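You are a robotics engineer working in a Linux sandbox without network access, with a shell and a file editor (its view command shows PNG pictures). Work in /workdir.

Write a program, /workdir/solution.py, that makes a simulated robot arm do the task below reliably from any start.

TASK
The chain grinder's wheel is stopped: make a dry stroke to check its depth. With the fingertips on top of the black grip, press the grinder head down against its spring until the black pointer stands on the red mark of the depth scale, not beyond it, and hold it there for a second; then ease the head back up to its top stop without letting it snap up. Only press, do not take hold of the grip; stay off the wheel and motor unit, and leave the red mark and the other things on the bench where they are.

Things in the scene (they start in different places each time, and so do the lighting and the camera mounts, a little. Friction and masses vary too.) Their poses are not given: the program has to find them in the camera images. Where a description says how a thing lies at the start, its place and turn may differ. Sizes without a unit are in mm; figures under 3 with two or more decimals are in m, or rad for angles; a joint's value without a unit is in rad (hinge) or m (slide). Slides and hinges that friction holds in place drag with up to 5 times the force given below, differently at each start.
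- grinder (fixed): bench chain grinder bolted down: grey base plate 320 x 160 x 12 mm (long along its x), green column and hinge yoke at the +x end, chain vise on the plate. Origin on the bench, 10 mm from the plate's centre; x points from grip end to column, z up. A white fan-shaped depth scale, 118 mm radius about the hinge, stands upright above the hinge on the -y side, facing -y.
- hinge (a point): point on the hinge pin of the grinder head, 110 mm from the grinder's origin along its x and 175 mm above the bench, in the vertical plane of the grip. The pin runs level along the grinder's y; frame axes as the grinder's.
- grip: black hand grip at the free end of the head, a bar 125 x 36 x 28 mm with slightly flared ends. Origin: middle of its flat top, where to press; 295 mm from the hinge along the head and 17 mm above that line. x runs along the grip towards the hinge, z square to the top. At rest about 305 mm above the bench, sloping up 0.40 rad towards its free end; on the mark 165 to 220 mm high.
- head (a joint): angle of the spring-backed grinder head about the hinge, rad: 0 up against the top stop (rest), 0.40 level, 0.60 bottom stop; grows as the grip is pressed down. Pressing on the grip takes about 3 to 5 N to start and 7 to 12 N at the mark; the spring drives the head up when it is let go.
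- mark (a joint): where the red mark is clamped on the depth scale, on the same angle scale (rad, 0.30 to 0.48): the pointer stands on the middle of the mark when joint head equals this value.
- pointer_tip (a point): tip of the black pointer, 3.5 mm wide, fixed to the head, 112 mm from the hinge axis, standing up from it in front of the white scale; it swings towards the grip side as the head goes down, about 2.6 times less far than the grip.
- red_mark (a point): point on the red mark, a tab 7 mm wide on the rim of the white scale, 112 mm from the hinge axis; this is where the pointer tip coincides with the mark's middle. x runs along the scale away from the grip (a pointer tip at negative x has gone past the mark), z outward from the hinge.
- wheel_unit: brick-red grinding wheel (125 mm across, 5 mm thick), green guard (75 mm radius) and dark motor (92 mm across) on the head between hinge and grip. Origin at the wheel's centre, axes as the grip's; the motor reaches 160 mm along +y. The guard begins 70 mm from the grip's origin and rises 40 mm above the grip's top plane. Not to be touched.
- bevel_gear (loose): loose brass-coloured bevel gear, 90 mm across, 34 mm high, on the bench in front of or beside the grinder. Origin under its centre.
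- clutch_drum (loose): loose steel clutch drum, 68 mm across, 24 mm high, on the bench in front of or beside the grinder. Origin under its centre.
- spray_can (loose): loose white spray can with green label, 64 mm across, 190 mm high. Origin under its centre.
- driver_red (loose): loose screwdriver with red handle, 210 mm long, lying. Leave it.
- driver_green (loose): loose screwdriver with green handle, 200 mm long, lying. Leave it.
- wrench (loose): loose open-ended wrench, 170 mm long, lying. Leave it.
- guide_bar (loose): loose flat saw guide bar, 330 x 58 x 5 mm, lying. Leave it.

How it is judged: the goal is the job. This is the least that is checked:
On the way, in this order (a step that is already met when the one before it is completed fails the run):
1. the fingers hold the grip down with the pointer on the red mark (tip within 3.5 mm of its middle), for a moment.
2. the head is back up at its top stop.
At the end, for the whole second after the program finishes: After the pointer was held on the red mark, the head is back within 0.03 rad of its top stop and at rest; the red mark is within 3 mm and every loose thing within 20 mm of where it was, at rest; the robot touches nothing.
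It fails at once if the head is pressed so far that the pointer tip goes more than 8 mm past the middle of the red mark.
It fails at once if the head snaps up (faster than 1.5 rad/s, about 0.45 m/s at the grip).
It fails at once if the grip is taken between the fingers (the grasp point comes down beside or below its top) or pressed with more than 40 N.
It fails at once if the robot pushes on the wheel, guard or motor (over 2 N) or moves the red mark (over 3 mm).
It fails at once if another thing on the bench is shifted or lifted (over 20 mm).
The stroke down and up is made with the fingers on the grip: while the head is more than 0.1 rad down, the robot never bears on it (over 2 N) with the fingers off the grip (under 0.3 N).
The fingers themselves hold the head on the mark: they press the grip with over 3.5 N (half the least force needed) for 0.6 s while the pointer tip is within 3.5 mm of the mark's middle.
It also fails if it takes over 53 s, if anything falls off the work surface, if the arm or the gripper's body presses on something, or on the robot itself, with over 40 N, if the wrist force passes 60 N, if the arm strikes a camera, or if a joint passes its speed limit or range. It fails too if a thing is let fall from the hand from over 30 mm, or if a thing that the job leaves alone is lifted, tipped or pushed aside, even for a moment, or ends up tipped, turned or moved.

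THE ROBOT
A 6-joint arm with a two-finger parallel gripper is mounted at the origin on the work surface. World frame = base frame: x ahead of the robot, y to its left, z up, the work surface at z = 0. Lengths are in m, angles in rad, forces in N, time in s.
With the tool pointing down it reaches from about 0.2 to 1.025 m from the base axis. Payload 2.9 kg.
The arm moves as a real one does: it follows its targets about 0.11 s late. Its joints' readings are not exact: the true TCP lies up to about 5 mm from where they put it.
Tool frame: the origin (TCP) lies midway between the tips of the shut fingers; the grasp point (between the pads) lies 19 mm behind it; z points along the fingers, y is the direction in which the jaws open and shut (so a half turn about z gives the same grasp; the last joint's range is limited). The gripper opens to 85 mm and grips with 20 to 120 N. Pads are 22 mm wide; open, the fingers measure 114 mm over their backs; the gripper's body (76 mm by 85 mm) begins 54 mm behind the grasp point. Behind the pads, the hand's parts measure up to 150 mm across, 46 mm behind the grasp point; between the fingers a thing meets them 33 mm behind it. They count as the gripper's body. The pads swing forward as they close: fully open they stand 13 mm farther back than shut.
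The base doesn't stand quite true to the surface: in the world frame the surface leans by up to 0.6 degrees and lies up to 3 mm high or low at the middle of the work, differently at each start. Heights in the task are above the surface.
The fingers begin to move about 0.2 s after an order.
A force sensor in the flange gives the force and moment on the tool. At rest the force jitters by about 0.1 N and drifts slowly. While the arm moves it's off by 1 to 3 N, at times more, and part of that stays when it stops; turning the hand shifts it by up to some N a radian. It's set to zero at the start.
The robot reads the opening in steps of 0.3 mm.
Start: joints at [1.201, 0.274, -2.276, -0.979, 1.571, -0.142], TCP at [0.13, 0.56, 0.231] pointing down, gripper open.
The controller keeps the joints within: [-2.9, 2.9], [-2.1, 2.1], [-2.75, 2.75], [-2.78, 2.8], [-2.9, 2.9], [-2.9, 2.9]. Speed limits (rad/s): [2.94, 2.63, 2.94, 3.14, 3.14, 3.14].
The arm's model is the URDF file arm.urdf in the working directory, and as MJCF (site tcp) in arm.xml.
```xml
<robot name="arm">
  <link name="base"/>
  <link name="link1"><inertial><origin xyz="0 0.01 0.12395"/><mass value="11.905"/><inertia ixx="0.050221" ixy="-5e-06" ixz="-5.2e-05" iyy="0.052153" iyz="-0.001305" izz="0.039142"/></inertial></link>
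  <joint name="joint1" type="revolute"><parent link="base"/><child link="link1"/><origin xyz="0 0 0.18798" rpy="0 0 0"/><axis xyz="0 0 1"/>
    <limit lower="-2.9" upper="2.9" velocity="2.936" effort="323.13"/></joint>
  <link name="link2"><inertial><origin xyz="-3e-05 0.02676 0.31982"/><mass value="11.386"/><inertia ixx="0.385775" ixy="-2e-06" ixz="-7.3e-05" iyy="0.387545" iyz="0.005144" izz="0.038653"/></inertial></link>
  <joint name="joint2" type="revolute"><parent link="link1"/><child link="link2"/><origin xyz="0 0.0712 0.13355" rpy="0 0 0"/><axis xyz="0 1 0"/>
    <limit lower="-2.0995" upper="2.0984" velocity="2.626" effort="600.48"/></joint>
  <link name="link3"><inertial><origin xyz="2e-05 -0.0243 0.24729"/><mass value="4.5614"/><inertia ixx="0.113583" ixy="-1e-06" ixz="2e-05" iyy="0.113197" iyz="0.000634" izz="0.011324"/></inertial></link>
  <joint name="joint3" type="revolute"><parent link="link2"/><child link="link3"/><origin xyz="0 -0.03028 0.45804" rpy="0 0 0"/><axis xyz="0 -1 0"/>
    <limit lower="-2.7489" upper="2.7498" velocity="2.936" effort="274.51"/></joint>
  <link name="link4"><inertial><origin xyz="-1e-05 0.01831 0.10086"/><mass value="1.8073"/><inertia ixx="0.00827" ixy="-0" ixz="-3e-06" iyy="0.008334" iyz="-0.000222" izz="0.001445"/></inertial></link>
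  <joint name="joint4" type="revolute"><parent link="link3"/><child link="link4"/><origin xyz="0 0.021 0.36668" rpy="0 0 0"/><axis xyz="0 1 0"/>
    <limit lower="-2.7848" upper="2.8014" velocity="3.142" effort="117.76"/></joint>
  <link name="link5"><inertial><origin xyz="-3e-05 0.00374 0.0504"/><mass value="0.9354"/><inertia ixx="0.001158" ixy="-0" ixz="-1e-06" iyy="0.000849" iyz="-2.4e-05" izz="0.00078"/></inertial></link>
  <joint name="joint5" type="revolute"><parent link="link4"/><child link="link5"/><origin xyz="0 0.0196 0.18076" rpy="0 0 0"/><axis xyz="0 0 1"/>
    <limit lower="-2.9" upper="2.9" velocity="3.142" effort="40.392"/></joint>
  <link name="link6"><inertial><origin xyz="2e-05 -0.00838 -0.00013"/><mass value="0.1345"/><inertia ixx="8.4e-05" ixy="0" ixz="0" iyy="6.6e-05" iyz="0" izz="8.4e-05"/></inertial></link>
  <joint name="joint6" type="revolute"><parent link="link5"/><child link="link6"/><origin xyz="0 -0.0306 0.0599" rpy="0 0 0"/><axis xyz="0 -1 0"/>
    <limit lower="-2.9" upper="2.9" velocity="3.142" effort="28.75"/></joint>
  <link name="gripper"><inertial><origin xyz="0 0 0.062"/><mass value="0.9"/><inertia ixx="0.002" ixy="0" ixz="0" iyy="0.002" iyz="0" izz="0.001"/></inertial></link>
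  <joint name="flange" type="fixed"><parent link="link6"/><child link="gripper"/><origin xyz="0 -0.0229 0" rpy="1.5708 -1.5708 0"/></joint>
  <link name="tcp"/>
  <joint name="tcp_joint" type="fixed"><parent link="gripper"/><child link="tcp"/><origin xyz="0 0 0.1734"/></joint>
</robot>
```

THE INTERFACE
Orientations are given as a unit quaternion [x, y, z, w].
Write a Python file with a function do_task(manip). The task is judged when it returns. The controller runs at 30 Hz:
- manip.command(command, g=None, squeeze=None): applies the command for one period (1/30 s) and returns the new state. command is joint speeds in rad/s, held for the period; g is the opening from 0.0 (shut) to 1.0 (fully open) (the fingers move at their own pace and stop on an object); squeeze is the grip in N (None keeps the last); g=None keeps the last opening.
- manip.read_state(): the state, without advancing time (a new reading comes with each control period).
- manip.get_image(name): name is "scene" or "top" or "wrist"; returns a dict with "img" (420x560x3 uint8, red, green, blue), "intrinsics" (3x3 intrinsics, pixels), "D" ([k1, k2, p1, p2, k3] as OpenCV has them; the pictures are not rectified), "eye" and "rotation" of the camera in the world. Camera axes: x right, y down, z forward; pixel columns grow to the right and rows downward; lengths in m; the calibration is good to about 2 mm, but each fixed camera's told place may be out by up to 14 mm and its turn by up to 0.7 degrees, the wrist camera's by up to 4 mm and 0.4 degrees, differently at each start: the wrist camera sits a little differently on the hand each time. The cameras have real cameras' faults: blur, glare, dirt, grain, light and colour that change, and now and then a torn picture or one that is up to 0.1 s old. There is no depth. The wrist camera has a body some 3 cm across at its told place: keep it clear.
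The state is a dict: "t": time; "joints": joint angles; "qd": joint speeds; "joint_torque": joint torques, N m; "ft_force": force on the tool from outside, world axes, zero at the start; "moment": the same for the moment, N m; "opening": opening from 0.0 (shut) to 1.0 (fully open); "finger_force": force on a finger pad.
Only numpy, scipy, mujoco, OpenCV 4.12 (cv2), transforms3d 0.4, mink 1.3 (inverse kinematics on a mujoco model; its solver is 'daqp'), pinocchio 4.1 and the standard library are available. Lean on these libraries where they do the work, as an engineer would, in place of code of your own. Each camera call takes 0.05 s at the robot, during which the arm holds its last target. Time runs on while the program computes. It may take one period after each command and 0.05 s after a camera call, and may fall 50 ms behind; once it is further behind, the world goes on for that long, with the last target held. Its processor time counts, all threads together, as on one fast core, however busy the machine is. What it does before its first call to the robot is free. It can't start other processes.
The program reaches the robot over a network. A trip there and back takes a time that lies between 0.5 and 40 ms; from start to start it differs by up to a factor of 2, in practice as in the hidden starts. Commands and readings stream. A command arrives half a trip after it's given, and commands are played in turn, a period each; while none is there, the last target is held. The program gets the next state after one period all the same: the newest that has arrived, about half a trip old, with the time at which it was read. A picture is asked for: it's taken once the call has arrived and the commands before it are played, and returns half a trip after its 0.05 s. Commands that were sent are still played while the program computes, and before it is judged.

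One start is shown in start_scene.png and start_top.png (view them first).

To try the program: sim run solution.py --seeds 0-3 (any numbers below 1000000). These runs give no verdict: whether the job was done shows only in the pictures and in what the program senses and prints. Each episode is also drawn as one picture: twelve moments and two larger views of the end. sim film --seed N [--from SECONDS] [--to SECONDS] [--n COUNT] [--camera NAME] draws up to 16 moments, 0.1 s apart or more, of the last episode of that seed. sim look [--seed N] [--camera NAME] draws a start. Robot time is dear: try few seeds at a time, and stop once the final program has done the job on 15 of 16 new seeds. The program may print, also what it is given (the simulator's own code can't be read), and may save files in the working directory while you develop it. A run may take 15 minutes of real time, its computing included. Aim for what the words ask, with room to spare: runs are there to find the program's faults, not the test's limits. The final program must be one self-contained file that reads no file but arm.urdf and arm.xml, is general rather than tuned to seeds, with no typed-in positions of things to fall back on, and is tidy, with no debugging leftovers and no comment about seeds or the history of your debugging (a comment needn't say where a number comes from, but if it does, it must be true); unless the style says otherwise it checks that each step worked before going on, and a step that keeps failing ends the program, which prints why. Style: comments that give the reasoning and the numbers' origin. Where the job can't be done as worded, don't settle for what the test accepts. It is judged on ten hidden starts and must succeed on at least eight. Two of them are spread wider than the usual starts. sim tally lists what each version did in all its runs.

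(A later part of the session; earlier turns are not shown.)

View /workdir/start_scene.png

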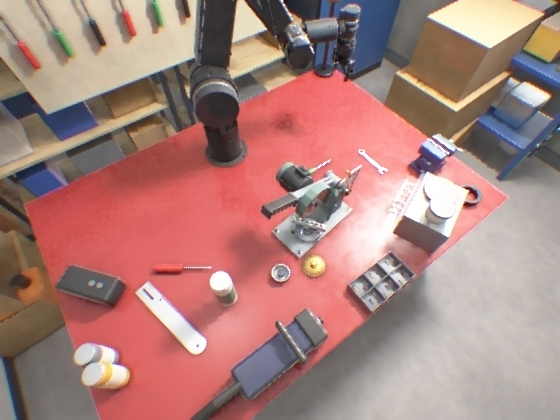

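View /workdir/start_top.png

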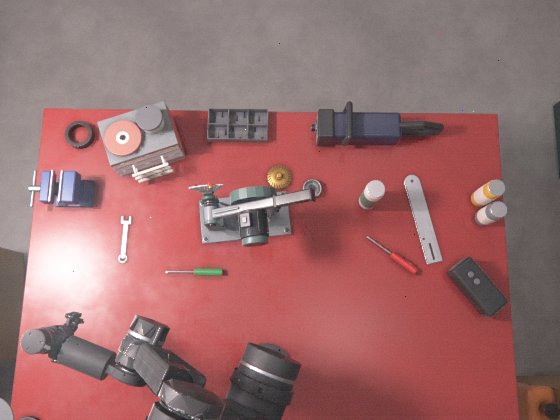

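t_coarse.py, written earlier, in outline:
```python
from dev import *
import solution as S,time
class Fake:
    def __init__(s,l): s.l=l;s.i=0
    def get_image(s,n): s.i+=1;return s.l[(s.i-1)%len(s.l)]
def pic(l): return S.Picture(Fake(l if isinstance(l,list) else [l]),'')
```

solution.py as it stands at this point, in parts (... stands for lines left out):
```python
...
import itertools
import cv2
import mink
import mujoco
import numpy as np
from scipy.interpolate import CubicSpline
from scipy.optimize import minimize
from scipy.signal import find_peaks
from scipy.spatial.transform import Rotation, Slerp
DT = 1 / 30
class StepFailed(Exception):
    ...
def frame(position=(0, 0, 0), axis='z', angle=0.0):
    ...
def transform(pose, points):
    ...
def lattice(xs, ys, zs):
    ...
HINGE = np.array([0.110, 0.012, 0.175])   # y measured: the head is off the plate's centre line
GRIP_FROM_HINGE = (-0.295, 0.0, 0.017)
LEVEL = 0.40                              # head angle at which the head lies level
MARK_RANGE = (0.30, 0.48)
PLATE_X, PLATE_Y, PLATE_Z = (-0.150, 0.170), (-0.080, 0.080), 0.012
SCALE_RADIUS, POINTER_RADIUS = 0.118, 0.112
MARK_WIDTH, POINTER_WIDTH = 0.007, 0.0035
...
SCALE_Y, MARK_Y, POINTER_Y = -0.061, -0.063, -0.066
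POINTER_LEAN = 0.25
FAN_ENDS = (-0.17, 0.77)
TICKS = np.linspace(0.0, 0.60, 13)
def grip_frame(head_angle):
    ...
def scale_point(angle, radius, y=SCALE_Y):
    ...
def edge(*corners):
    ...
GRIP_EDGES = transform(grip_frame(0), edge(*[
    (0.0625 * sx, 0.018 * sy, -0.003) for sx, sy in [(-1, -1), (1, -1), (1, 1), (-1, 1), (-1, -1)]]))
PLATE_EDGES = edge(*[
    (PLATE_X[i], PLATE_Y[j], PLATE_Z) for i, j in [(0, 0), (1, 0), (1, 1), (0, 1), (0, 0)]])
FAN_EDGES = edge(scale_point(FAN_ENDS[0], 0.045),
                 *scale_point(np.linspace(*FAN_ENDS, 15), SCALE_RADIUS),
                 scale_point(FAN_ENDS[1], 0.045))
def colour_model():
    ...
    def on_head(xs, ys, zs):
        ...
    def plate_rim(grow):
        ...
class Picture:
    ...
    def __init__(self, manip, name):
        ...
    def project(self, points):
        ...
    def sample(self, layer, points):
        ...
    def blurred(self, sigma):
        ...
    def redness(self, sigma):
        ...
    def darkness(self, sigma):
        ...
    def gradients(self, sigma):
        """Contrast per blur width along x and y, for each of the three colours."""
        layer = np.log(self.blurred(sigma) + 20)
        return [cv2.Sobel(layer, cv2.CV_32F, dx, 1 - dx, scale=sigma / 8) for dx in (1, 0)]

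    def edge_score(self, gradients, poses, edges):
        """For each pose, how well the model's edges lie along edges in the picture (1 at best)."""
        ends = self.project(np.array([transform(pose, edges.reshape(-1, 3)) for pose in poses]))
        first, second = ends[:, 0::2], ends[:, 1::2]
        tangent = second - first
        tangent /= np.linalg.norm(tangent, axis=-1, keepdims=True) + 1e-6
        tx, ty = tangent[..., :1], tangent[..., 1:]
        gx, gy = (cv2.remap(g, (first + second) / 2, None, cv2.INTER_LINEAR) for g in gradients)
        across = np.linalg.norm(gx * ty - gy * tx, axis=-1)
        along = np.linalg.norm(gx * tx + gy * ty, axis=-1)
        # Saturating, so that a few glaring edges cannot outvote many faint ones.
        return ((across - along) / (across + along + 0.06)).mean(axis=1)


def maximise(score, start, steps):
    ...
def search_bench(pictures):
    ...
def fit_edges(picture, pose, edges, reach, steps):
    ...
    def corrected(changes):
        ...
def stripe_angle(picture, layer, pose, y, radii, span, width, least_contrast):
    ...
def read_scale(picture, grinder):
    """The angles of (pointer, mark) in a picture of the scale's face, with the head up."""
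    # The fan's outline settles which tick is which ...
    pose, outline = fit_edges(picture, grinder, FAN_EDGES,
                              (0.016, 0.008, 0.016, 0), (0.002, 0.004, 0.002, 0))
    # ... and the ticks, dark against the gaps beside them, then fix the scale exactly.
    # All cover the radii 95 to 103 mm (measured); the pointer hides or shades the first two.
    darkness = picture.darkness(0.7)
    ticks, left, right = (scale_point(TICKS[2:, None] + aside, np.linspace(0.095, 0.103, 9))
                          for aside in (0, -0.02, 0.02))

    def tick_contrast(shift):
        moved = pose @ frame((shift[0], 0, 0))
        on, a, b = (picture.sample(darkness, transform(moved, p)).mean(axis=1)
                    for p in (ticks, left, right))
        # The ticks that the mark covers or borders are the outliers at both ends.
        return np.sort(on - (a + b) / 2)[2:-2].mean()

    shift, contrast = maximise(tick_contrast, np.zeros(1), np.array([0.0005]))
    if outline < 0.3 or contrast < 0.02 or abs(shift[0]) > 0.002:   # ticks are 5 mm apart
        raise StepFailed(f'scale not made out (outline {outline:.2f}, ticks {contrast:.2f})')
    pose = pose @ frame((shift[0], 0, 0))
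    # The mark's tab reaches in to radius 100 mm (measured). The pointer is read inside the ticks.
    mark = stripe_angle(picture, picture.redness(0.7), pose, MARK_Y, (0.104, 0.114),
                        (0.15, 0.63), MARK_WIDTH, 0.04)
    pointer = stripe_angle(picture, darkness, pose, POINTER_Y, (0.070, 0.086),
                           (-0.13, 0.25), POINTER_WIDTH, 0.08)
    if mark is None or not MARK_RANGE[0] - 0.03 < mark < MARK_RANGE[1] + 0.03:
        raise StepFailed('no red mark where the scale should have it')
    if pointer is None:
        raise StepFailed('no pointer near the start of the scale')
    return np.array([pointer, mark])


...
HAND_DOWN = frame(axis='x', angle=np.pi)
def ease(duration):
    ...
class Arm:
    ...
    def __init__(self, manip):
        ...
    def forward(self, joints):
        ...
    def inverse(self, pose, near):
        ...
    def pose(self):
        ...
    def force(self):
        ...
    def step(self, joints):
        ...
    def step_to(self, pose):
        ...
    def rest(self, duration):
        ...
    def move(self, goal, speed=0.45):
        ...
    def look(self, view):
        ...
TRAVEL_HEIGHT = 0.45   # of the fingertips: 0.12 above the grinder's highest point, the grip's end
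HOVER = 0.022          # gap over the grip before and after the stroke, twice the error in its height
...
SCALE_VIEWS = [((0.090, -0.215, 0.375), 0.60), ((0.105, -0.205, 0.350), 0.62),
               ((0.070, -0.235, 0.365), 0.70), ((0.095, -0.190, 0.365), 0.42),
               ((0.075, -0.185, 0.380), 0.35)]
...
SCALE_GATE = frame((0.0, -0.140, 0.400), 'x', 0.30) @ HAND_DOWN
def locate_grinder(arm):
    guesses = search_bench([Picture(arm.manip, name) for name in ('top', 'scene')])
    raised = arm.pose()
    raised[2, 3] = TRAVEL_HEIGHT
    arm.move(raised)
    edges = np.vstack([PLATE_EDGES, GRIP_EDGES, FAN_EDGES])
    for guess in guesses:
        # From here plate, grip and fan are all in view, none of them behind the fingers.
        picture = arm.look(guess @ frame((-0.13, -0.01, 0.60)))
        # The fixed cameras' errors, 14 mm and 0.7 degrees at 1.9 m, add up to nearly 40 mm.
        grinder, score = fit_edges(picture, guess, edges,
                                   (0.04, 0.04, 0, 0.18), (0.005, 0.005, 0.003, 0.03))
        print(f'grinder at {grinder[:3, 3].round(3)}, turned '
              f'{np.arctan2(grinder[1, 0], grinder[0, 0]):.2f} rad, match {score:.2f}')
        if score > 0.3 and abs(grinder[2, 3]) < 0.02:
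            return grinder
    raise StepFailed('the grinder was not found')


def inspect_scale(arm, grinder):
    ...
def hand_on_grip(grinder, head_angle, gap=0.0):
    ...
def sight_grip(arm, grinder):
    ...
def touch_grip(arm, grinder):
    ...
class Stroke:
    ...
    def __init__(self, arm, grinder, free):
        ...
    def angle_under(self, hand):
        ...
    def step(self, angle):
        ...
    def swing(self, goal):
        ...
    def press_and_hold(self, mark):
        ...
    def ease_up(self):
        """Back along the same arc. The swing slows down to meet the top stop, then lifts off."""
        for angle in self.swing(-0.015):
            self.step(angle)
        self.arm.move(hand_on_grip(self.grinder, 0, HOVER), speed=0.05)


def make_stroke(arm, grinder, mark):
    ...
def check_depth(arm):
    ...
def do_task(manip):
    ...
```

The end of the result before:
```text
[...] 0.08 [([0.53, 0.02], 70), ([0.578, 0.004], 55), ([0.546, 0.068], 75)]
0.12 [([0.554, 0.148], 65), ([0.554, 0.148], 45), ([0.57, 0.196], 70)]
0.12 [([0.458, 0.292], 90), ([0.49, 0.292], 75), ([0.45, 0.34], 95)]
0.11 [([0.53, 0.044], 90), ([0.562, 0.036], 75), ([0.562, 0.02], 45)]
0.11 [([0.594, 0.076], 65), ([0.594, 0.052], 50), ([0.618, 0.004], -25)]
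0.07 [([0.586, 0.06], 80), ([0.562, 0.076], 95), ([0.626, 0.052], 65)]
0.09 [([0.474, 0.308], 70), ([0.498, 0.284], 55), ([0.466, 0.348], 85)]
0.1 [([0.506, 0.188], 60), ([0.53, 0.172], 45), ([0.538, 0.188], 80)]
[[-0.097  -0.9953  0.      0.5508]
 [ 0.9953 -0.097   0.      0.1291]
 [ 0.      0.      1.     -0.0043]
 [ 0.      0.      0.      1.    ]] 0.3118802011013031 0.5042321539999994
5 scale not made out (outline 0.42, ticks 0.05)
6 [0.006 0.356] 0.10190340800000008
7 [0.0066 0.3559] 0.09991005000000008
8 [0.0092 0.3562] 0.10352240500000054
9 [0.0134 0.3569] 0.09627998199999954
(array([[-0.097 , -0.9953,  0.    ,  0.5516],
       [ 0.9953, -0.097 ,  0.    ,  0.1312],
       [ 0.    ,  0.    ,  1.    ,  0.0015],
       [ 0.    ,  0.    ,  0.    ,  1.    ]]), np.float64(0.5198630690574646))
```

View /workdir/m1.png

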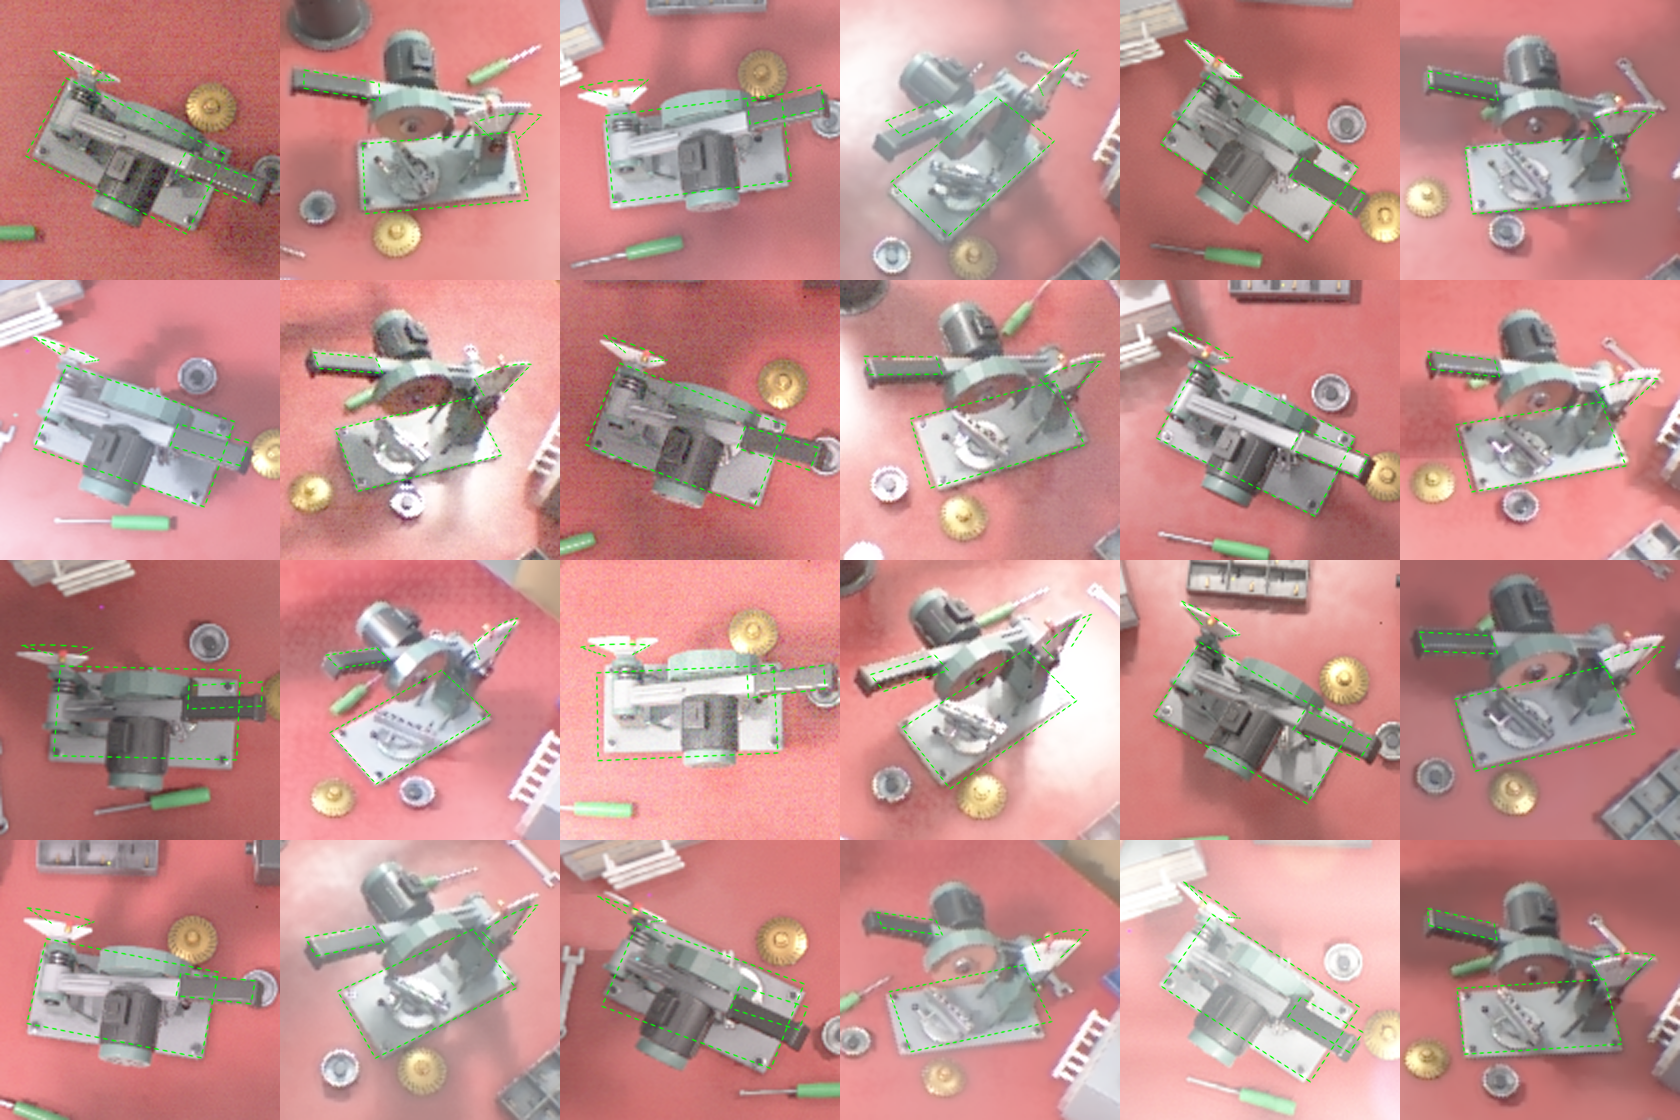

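```bash
cd /workdir; cat > rec_tail.py <<'E'

_do=do_task
def do_task(manip):
    import pickle,time
    class Rec:
        def __init__(s): s.st=[];s.im=[]
        def read_state(s): return manip.read_state()
        def command(s,c,g=None,squeeze=None):
            r=manip.command(c,g=g);s.st.append(dict(r,cmd=np.array(c)));return r
        def get_image(s,n):
            r=manip.get_image(n);s.im.append(dict(r,name=n,k=len(s.st)));return r
    r=Rec();extra={}
    ph=Stroke.press_and_hold
    def shots(): return {n:[manip.get_image(n) for _ in range(k)] for n,k in(('scene',5),('top',3),('wrist',3))}
    def ph2(s,mark):
        extra.update(grinder=s.grinder,mark=mark,k0=len(r.st),free=s.free,up=shots(),a0=s.angle_under(s.arm.pose()));ph(s,mark);extra.update(k1=len(r.st),down=shots(),a1=s.angle_under(s.arm.pose()))
    Stroke.press_and_hold=ph2
    try: _do(r)
    finally:
        f='data/r_%d.pkl'%(time.time()*1000);print('FILE',f);pickle.dump(dict(st=r.st,im=r.im,**extra),open(f,'wb'))
E
cat > go.sh <<'E'
cat solution.py rec_tail.py > rec.py; sim run rec.py --seeds $1 > log.txt; cat log.txt
awk '/^seed [0-9]+:/{s=$2+0} /FILE/{system("mv "$2" data/s"s".pkl")}' log.txt
E
bash go.sh 1-2
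```

```text
seed 1: ran (34.28 s, 0.39 s of it while the program computed)
  peaks (forces smoothed over 0.04 s; joint_speed as a share of its limit): {'wrist_N': 13.18, 'joint_speed': 0.43}
  printed:
    grinder at [ 0.552  0.13  -0.004], turned 1.66 rad, match 0.30
    view of the scale passed over: no pointer near the start of the scale
    before: pointer at 0.015 rad, mark at 0.357 rad
    grip felt -1.2 mm from where it was seen
    held at 0.355 rad with 8.5 N
    view of the scale passed over: no pointer near the start of the scale
    after: pointer at 0.017 rad, mark at 0.358 rad
    done
    FILE data/r_1799214348618.pkl
seed 2: ran (10.2 s, 0.62 s of it while the program computed)
  peaks (forces smoothed over 0.04 s; joint_speed as a share of its limit): {'wrist_N': 1.6, 'joint_speed': 0.49}
  printed:
    grinder at [ 0.475 -0.042  0.   ], turned 1.05 rad, match 0.23
    grinder at [ 0.505 -0.023 -0.001], turned 1.18 rad, match 0.14
    grinder at [ 0.521 -0.041  0.001], turned 0.99 rad, match 0.14
    stopped: the grinder was not found
    FILE data/r_1799214304570.pkl
seed 1 drawn, picture: /workdir/pics/film_15_1.png
seed 2 drawn, picture: /workdir/pics/film_15_2.png
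2 run
```

```bash
cd /workdir; cat > show.py <<'E'
from t_coarse import *
import sys
T=[]
for s in sys.argv[1:]:
    o=pickle.load(open(f'data/s{s}.pkl','rb'));w=o['im'][7:]
    for i in range(0,len(w),3): T.append(zoom(pic(w[i:i+3]).rgb.astype('u1'),100,0,280,280,2,grid=False))
while len(T)%4:T.append(T[0]*0)
cv2.imwrite('m1.png',np.vstack([np.hstack(T[i:i+4]) for i in range(0,len(T),4)]))
E
python3 show.py 1 2; python3 -c "import matplotlib; print(matplotlib.__version__)"
cat > trace.py <<'E'
from t_coarse import *
import sys,mujoco
m=mujoco.MjModel.from_xml_path('arm.xml');d=mujoco.MjData(m)
def fk(q):
    d.qpos[:]=q;mujoco.mj_kinematics(m,d);T=np.eye(4);T[:3,3]=d.site_xpos[0];T[:3,:3]=d.site_xmat[0].reshape(3,3);return T
def plot(t,ys,lo,hi,name,st):
    im=np.full((230,900,3),255,'u1')
    Y=lambda y:(hi-np.asarray(y))/(hi-lo)*229
    for v in np.arange(lo,hi,st): cv2.line(im,(0,int(Y(v))),(900,int(Y(v))),(220,)*3);cv2.putText(im,'%g'%round(v,3),(0,int(Y(v))),0,.35,(0,0,0))
    for v in range(int(t[0])+1,int(t[-1])+1): x=int((v-t[0])/(t[-1]-t[0])*899);cv2.line(im,(x,0),(x,230),(220,)*3);cv2.putText(im,str(v),(x,226),0,.35,(0,0,0))
    for y,c in zip(ys,[(0,0,255),(0,160,0),(255,0,0)]): cv2.polylines(im,[np.c_[(t-t[0])/(t[-1]-t[0])*899,Y(y)].astype('i4')],False,c)
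    cv2.putText(im,name,(60,15),0,.5,(0,0,0));return im
def load(s):
    o=pickle.load(open(f'data/s{s}.pkl','rb'));st=o['st']
    tg=st[0]['joints']+np.cumsum([x['cmd'] for x in st],0)/30
    sl=slice(o['k0']-105,o['k1']+130);st=st[sl];tg=tg[sl]
    t=np.array([x['t'] for x in st]);H=[fk(x['joints']) for x in st]
    k=S.Stroke.__new__(S.Stroke);k.grinder=o['grinder']
    a=np.array([k.angle_under(h) for h in H]);b=np.array([k.angle_under(fk(q)) for q in tg])
    F=np.array([(o['free']-x['ft_force'])@h[:3,:3] for x,h in zip(st,H)])
    P=np.array([S.transform(np.linalg.inv(k.grinder@S.grip_frame(max(x,0))),h[:3,3]) for x,h in zip(a,H)])
    return o,t,a,b,F,P
if __name__=='__main__':
  C=[]
  for s in sys.argv[1:]:
    o,t,a,b,F,P=load(s)
    C.append(np.vstack([plot(t,[a,b],-.1,.5,'angle',.1),plot(t,[a-o['mark'],b-o['mark'],a],-.03,.03,'angle-mark',.01),plot(t,F.T,-4,14,'F',2),plot(t,P.T[:2]*1e3,-6,6,'xy on grip',2)]))
  cv2.imwrite('m2.png',np.hstack(C))
E
python3 trace.py 1
```

View /workdir/m1.png

View /workdir/m2.png

View /workdir/pics/film_15_1.png

```text
Traceback (most recent call last):
  File "<string>", line 1, in <module>
    import matplotlib; print(matplotlib.__version__)
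    ^^^^^^^^^^^^^^^^^
ModuleNotFoundError: No module named 'matplotlib'
```

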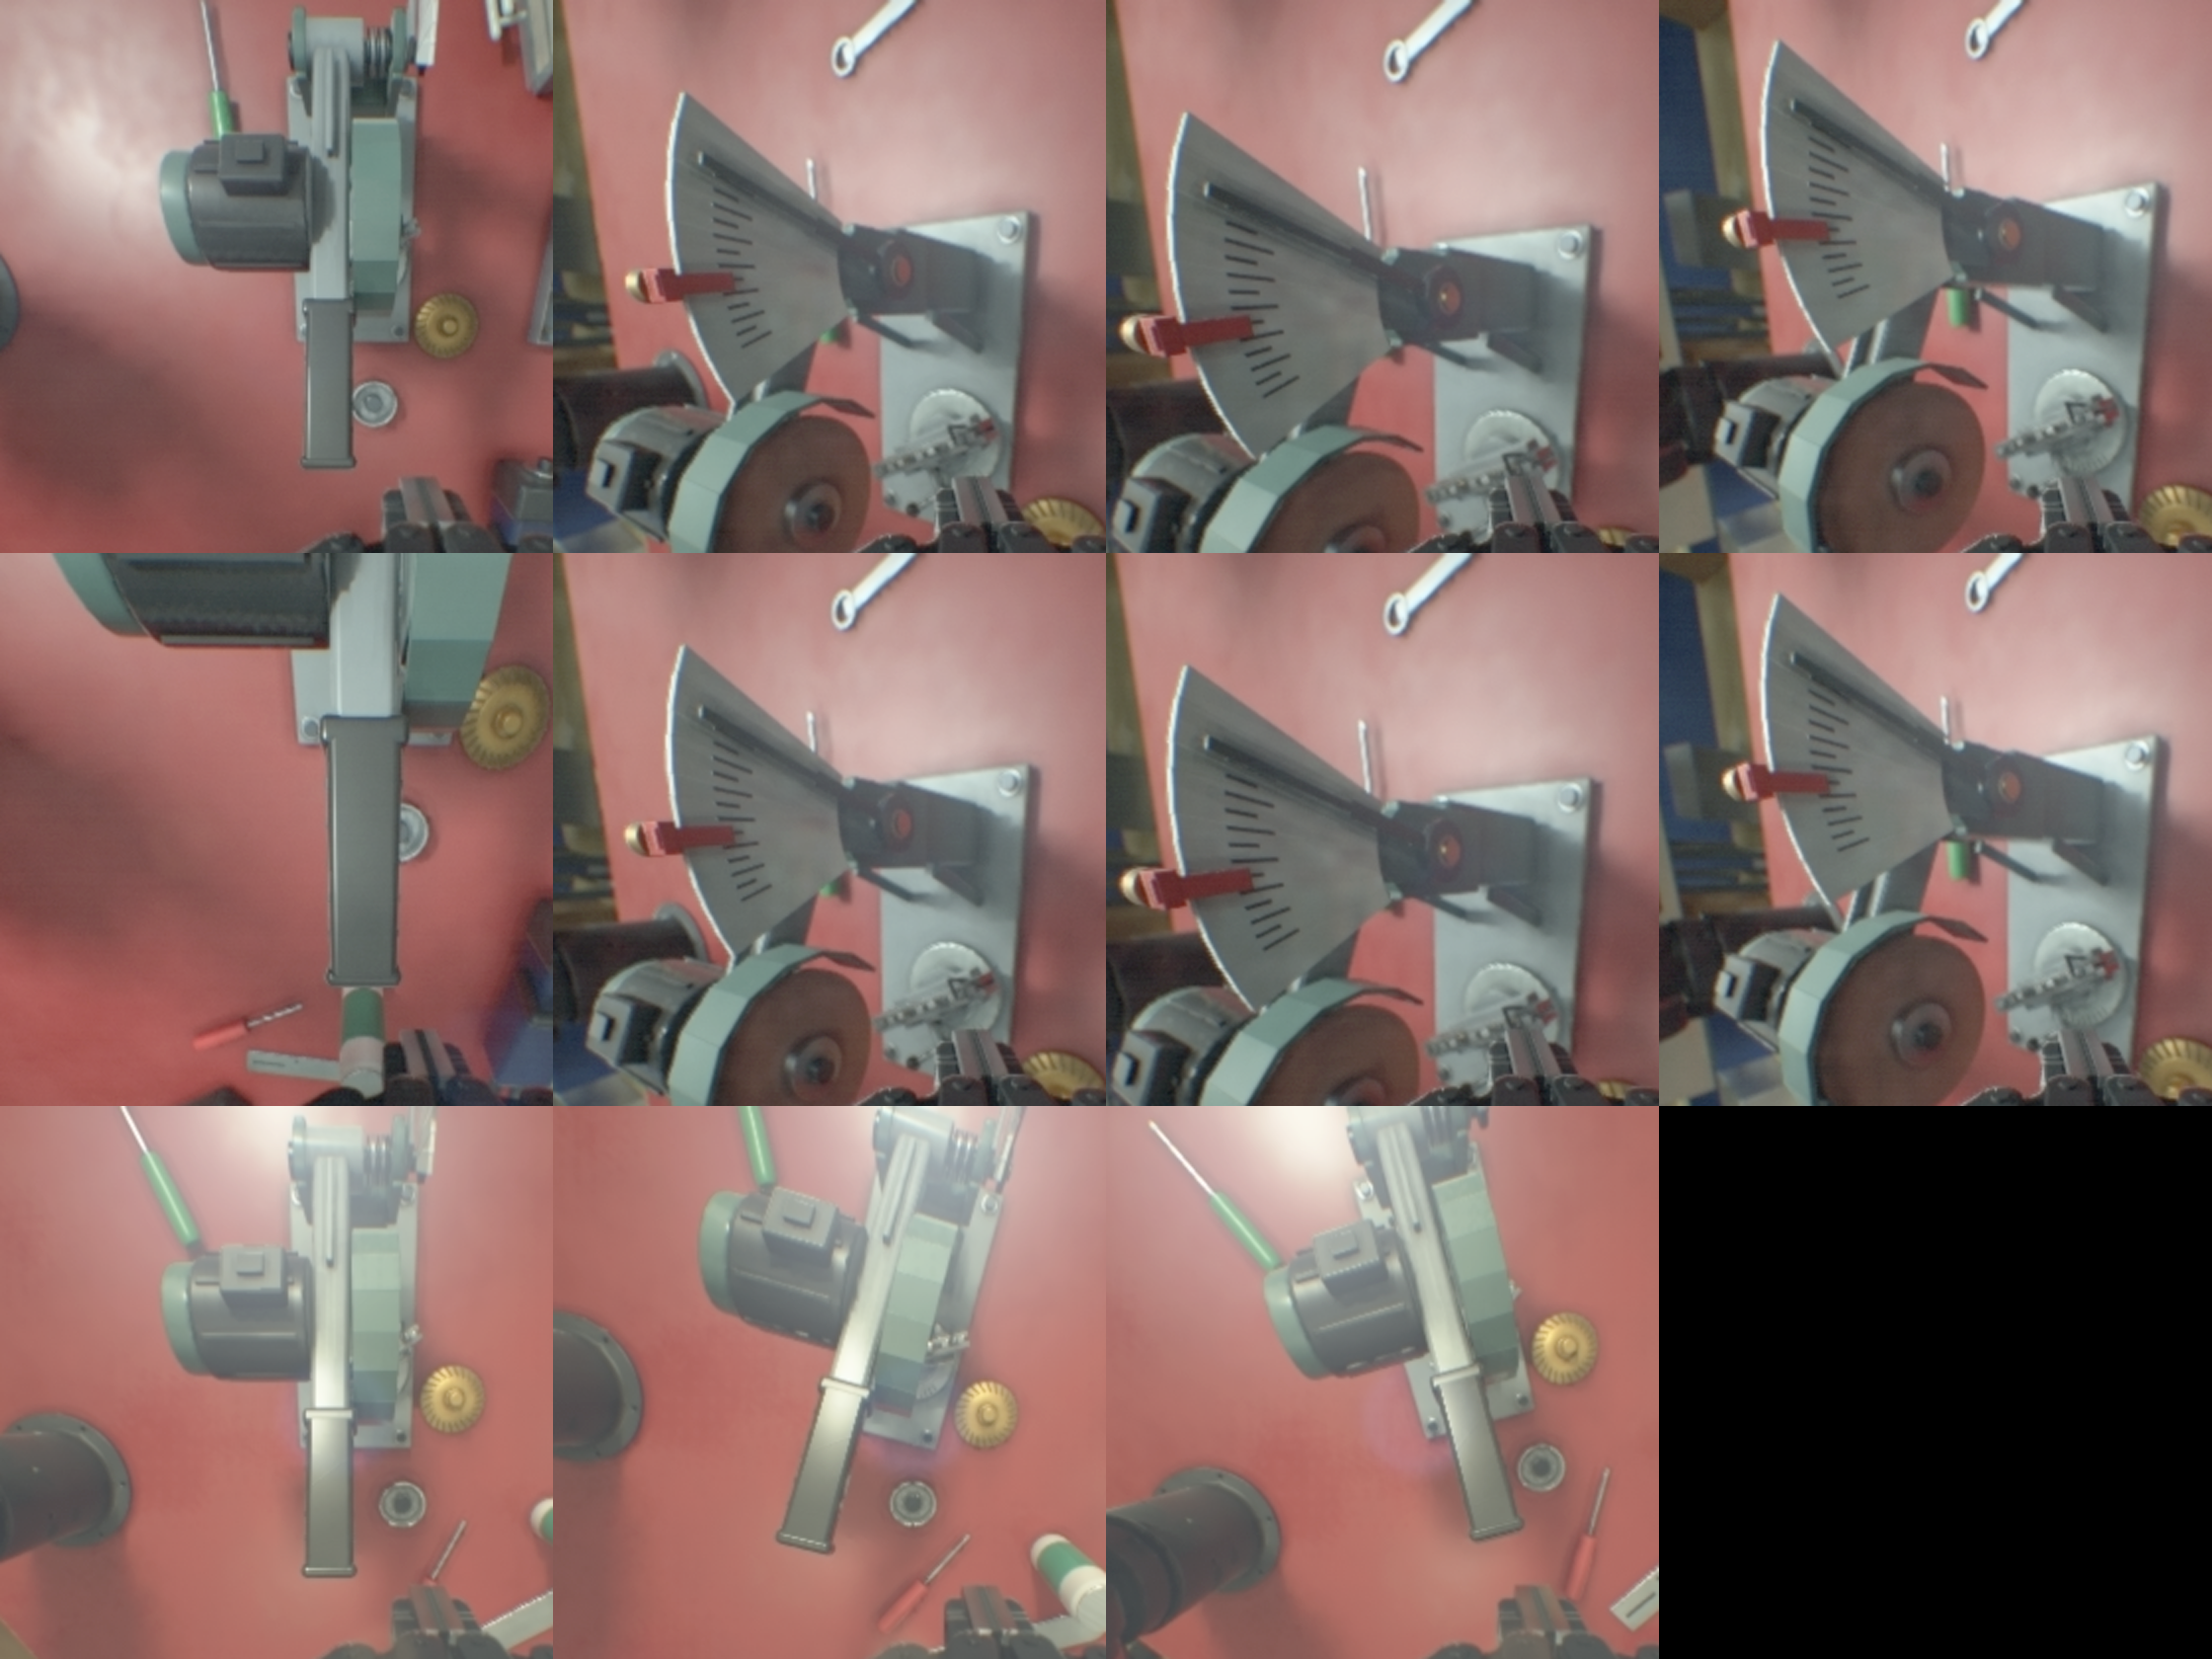

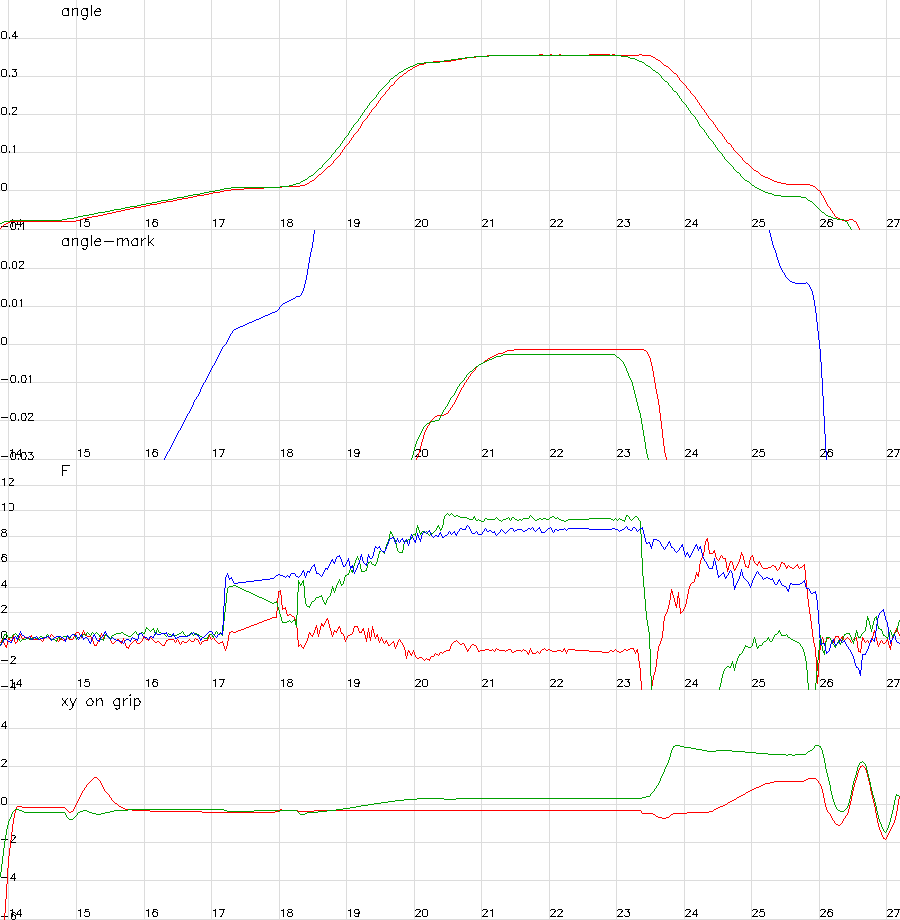

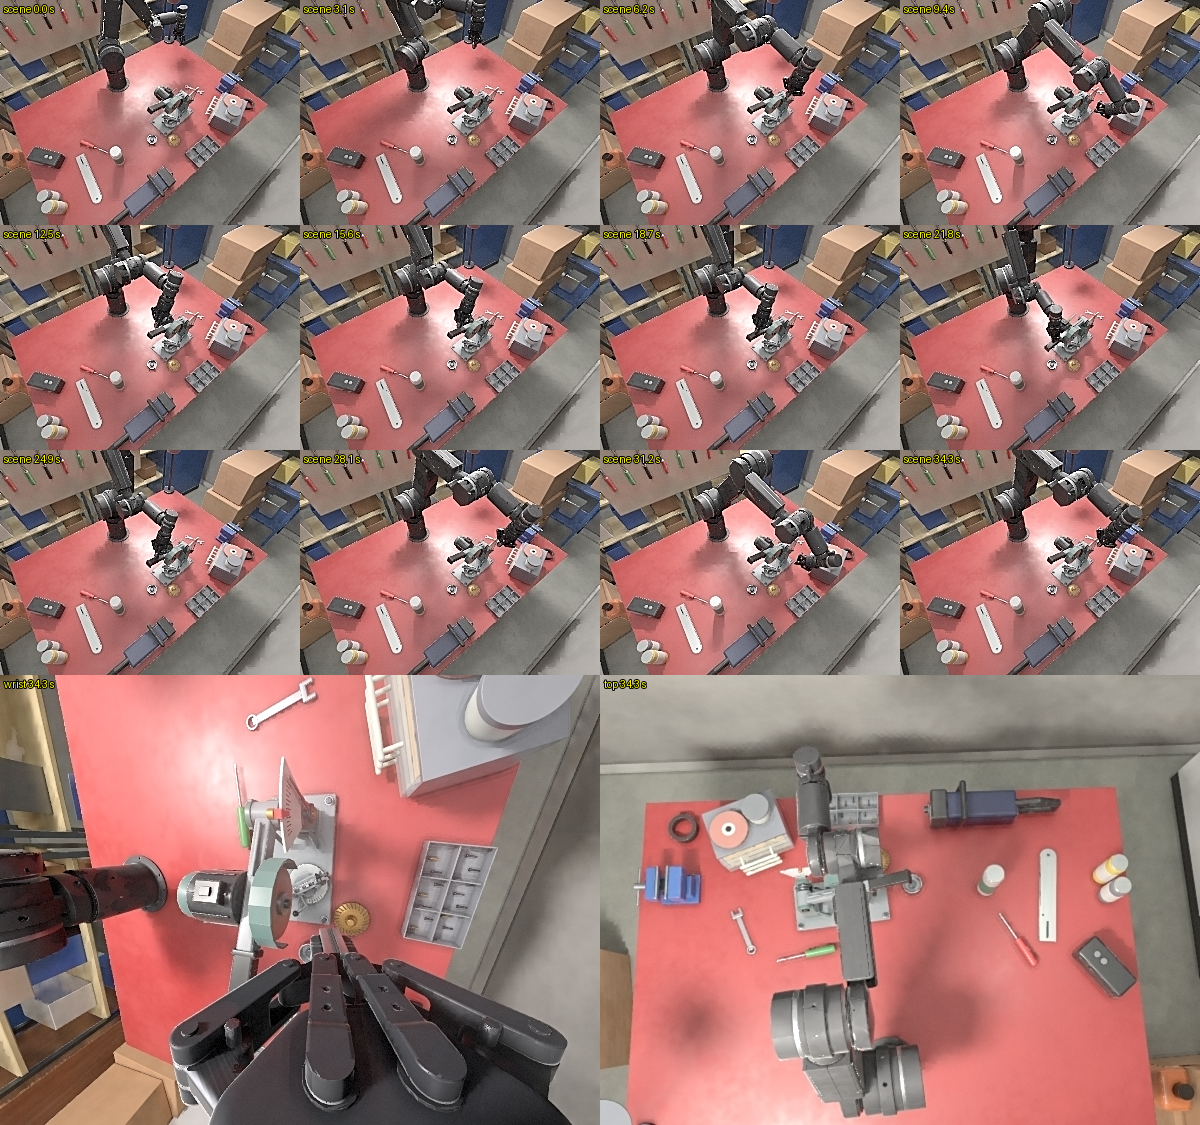

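```bash
cd /workdir; python3 - <<'E'
s=open('solution.py').read()
def rep(a,b):
    global s
    assert s.count(a)==1,a
    s=s.replace(a,b)
rep('''        """Contrast per blur width along x and y, for each of the three colours."""
        layer = np.log(self.blurred(sigma) + 20)
        return [cv2.Sobel(layer, cv2.CV_32F, dx, 1 - dx, scale=sigma / 8) for dx in (1, 0)]
''','''        """Contrast along x and y for each colour. The unit is the picture's own upper quartile,
        which lies between grain and real edges, in a hazy picture as in a crisp one."""
        layer = np.log(self.blurred(sigma) + 40)
        gx, gy = (cv2.Sobel(layer, cv2.CV_32F, dx, 1 - dx) for dx in (1, 0))
        unit = float(np.percentile(np.linalg.norm(np.hypot(gx, gy)[::4, ::4], axis=2), 75)) + 1e-6
        return gx / unit, gy / unit
''')
rep("across + along + 0.06","across + along + 1")
rep('''        picture = arm.look(guess @ frame((-0.13, -0.01, 0.60)))''','''        picture = arm.look(guess @ frame((-0.02, -0.19, 0.60), 'x', 0.30))''')
rep("# From here plate, grip and fan are all in view, none of them behind the fingers.","# From above the scale's side, grip and fan are in view and the head hides little of the plate.")
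rep('''    # The mark's tab reaches in to radius 100 mm (measured). The pointer is read inside the ticks.''','''    # Both are read between the ticks and the rim, where the scale behind them is blank.''')
rep("POINTER_Y, (0.070, 0.086)","POINTER_Y, (0.104, 0.109)")
rep('''        """Back along the same arc. The swing slows down to meet the top stop, then lifts off."""
        for angle in self.swing(-0.015):
            self.step(angle)
        self.arm.move(hand_on_grip(self.grinder, 0, HOVER), speed=0.05)
''','''        """Back along the same arc and past the top stop, where the grip stays behind."""
        for angle in self.swing(-HOVER / abs(GRIP_FROM_HINGE[0])):
            self.step(angle)
        self.arm.rest(0.2)
''')
open('solution.py','w').write(s)
E
python3 t_coarse.py | tail -14
cat > t2.py <<'E'
from t_coarse import *
o=pickle.load(open('data/s2.pkl','rb'));im=o['im']
G=S.search_bench([pic(im[1:4]),pic(im[4:7])])
for i,g in enumerate(G): print(S.fit_edges(pic(im[7+3*i:10+3*i]),g,ALL,(0.04, 0.04, 0, 0.18), (0.005, 0.005, 0.003, 0.03))[1])
E
python3 t2.py; sim film --seed 1 --camera help --n 1; bash go.sh 2-5
```

```text
0.08 [([0.506, 0.188], 60), ([0.53, 0.172], 45), ([0.538, 0.188], 80)]
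[[-0.101  -0.9949  0.      0.5513]
 [ 0.9949 -0.101   0.      0.1283]
 [ 0.      0.      1.      0.0006]
 [ 0.      0.      0.      1.    ]] 0.3290208578109741 0.5422000599999999
5 no pointer near the start of the scale
6 [0.1913 0.3567] 0.11993124399999999
7 [0.0046 0.3561] 0.1342998170000005
8 [0.0058 0.3559] 0.13608376
9 [0.0056 0.357 ] 0.1191892870000002
(array([[-0.101 , -0.9949,  0.    ,  0.5512],
       [ 0.9949, -0.101 ,  0.    ,  0.1308],
       [ 0.    ,  0.    ,  1.    ,  0.005 ],
       [ 0.    ,  0.    ,  0.    ,  1.    ]]), np.float64(0.577708899974823))
0.2775982916355133
0.17985282838344574
0.1727173626422882
seed 2: ran (32.09 s, 0.32 s of it while the program computed)
  peaks (forces smoothed over 0.04 s; joint_speed as a share of its limit): {'wrist_N': 12.57, 'joint_speed': 0.45}
  printed:
    grinder at [ 0.474 -0.042  0.002], turned 1.06 rad, match 0.42
    before: pointer at 0.006 rad, mark at 0.406 rad
    grip felt -0.2 mm from where it was seen
    held at 0.404 rad with 8.6 N
    after: pointer at 0.007 rad, mark at 0.406 rad
    done
    FILE data/r_1799214516907.pkl
seed 3: ran (32.57 s, 0.23 s of it while the program computed)
  peaks (forces smoothed over 0.04 s; joint_speed as a share of its limit): {'wrist_N': 14.18, 'joint_speed': 0.42}
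  printed:
    grinder at [0.55  0.159 0.005], turned 1.14 rad, match 0.40
    before: pointer at 0.008 rad, mark at 0.450 rad
    grip felt -0.8 mm from where it was seen
    held at 0.448 rad with 10.6 N
    after: pointer at 0.008 rad, mark at 0.450 rad
    done
    FILE data/r_1799214516668.pkl
seed 4: ran (31.03 s, 0.19 s of it while the program computed)
  peaks (forces smoothed over 0.04 s; joint_speed as a share of its limit): {'wrist_N': 14.8, 'joint_speed': 0.42}
  printed:
    grinder at [0.526 0.148 0.001], turned 1.04 rad, match 0.43
    before: pointer at 0.003 rad, mark at 0.408 rad
    grip felt +4.9 mm from where it was seen
    held at 0.406 rad with 10.0 N
    after: pointer at 0.003 rad, mark at 0.408 rad
    done
    FILE data/r_1799214520611.pkl
seed 5: ran (29.87 s, 0.2 s of it while the program computed)
  peaks (forces smoothed over 0.04 s; joint_speed as a share of its limit): {'wrist_N': 12.48, 'joint_speed': 0.42}
  printed:
    grinder at [0.501 0.208 0.001], turned 1.19 rad, match 0.44
    before: pointer at 0.005 rad, mark at 0.313 rad
    grip felt -0.4 mm from where it was seen
    held at 0.311 rad with 9.9 N
    after: pointer at 0.005 rad, mark at 0.313 rad
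    done
    FILE data/r_1799214517688.pkl
seed 2 drawn, picture: /workdir/pics/film_19_2.png
seed 3 drawn, picture: /workdir/pics/film_19_3.png
seed 4 drawn, picture: /workdir/pics/film_19_4.png
seed 5 drawn, picture: /workdir/pics/film_19_5.png
4 run
refused: cameras: scene, top, wrist
```

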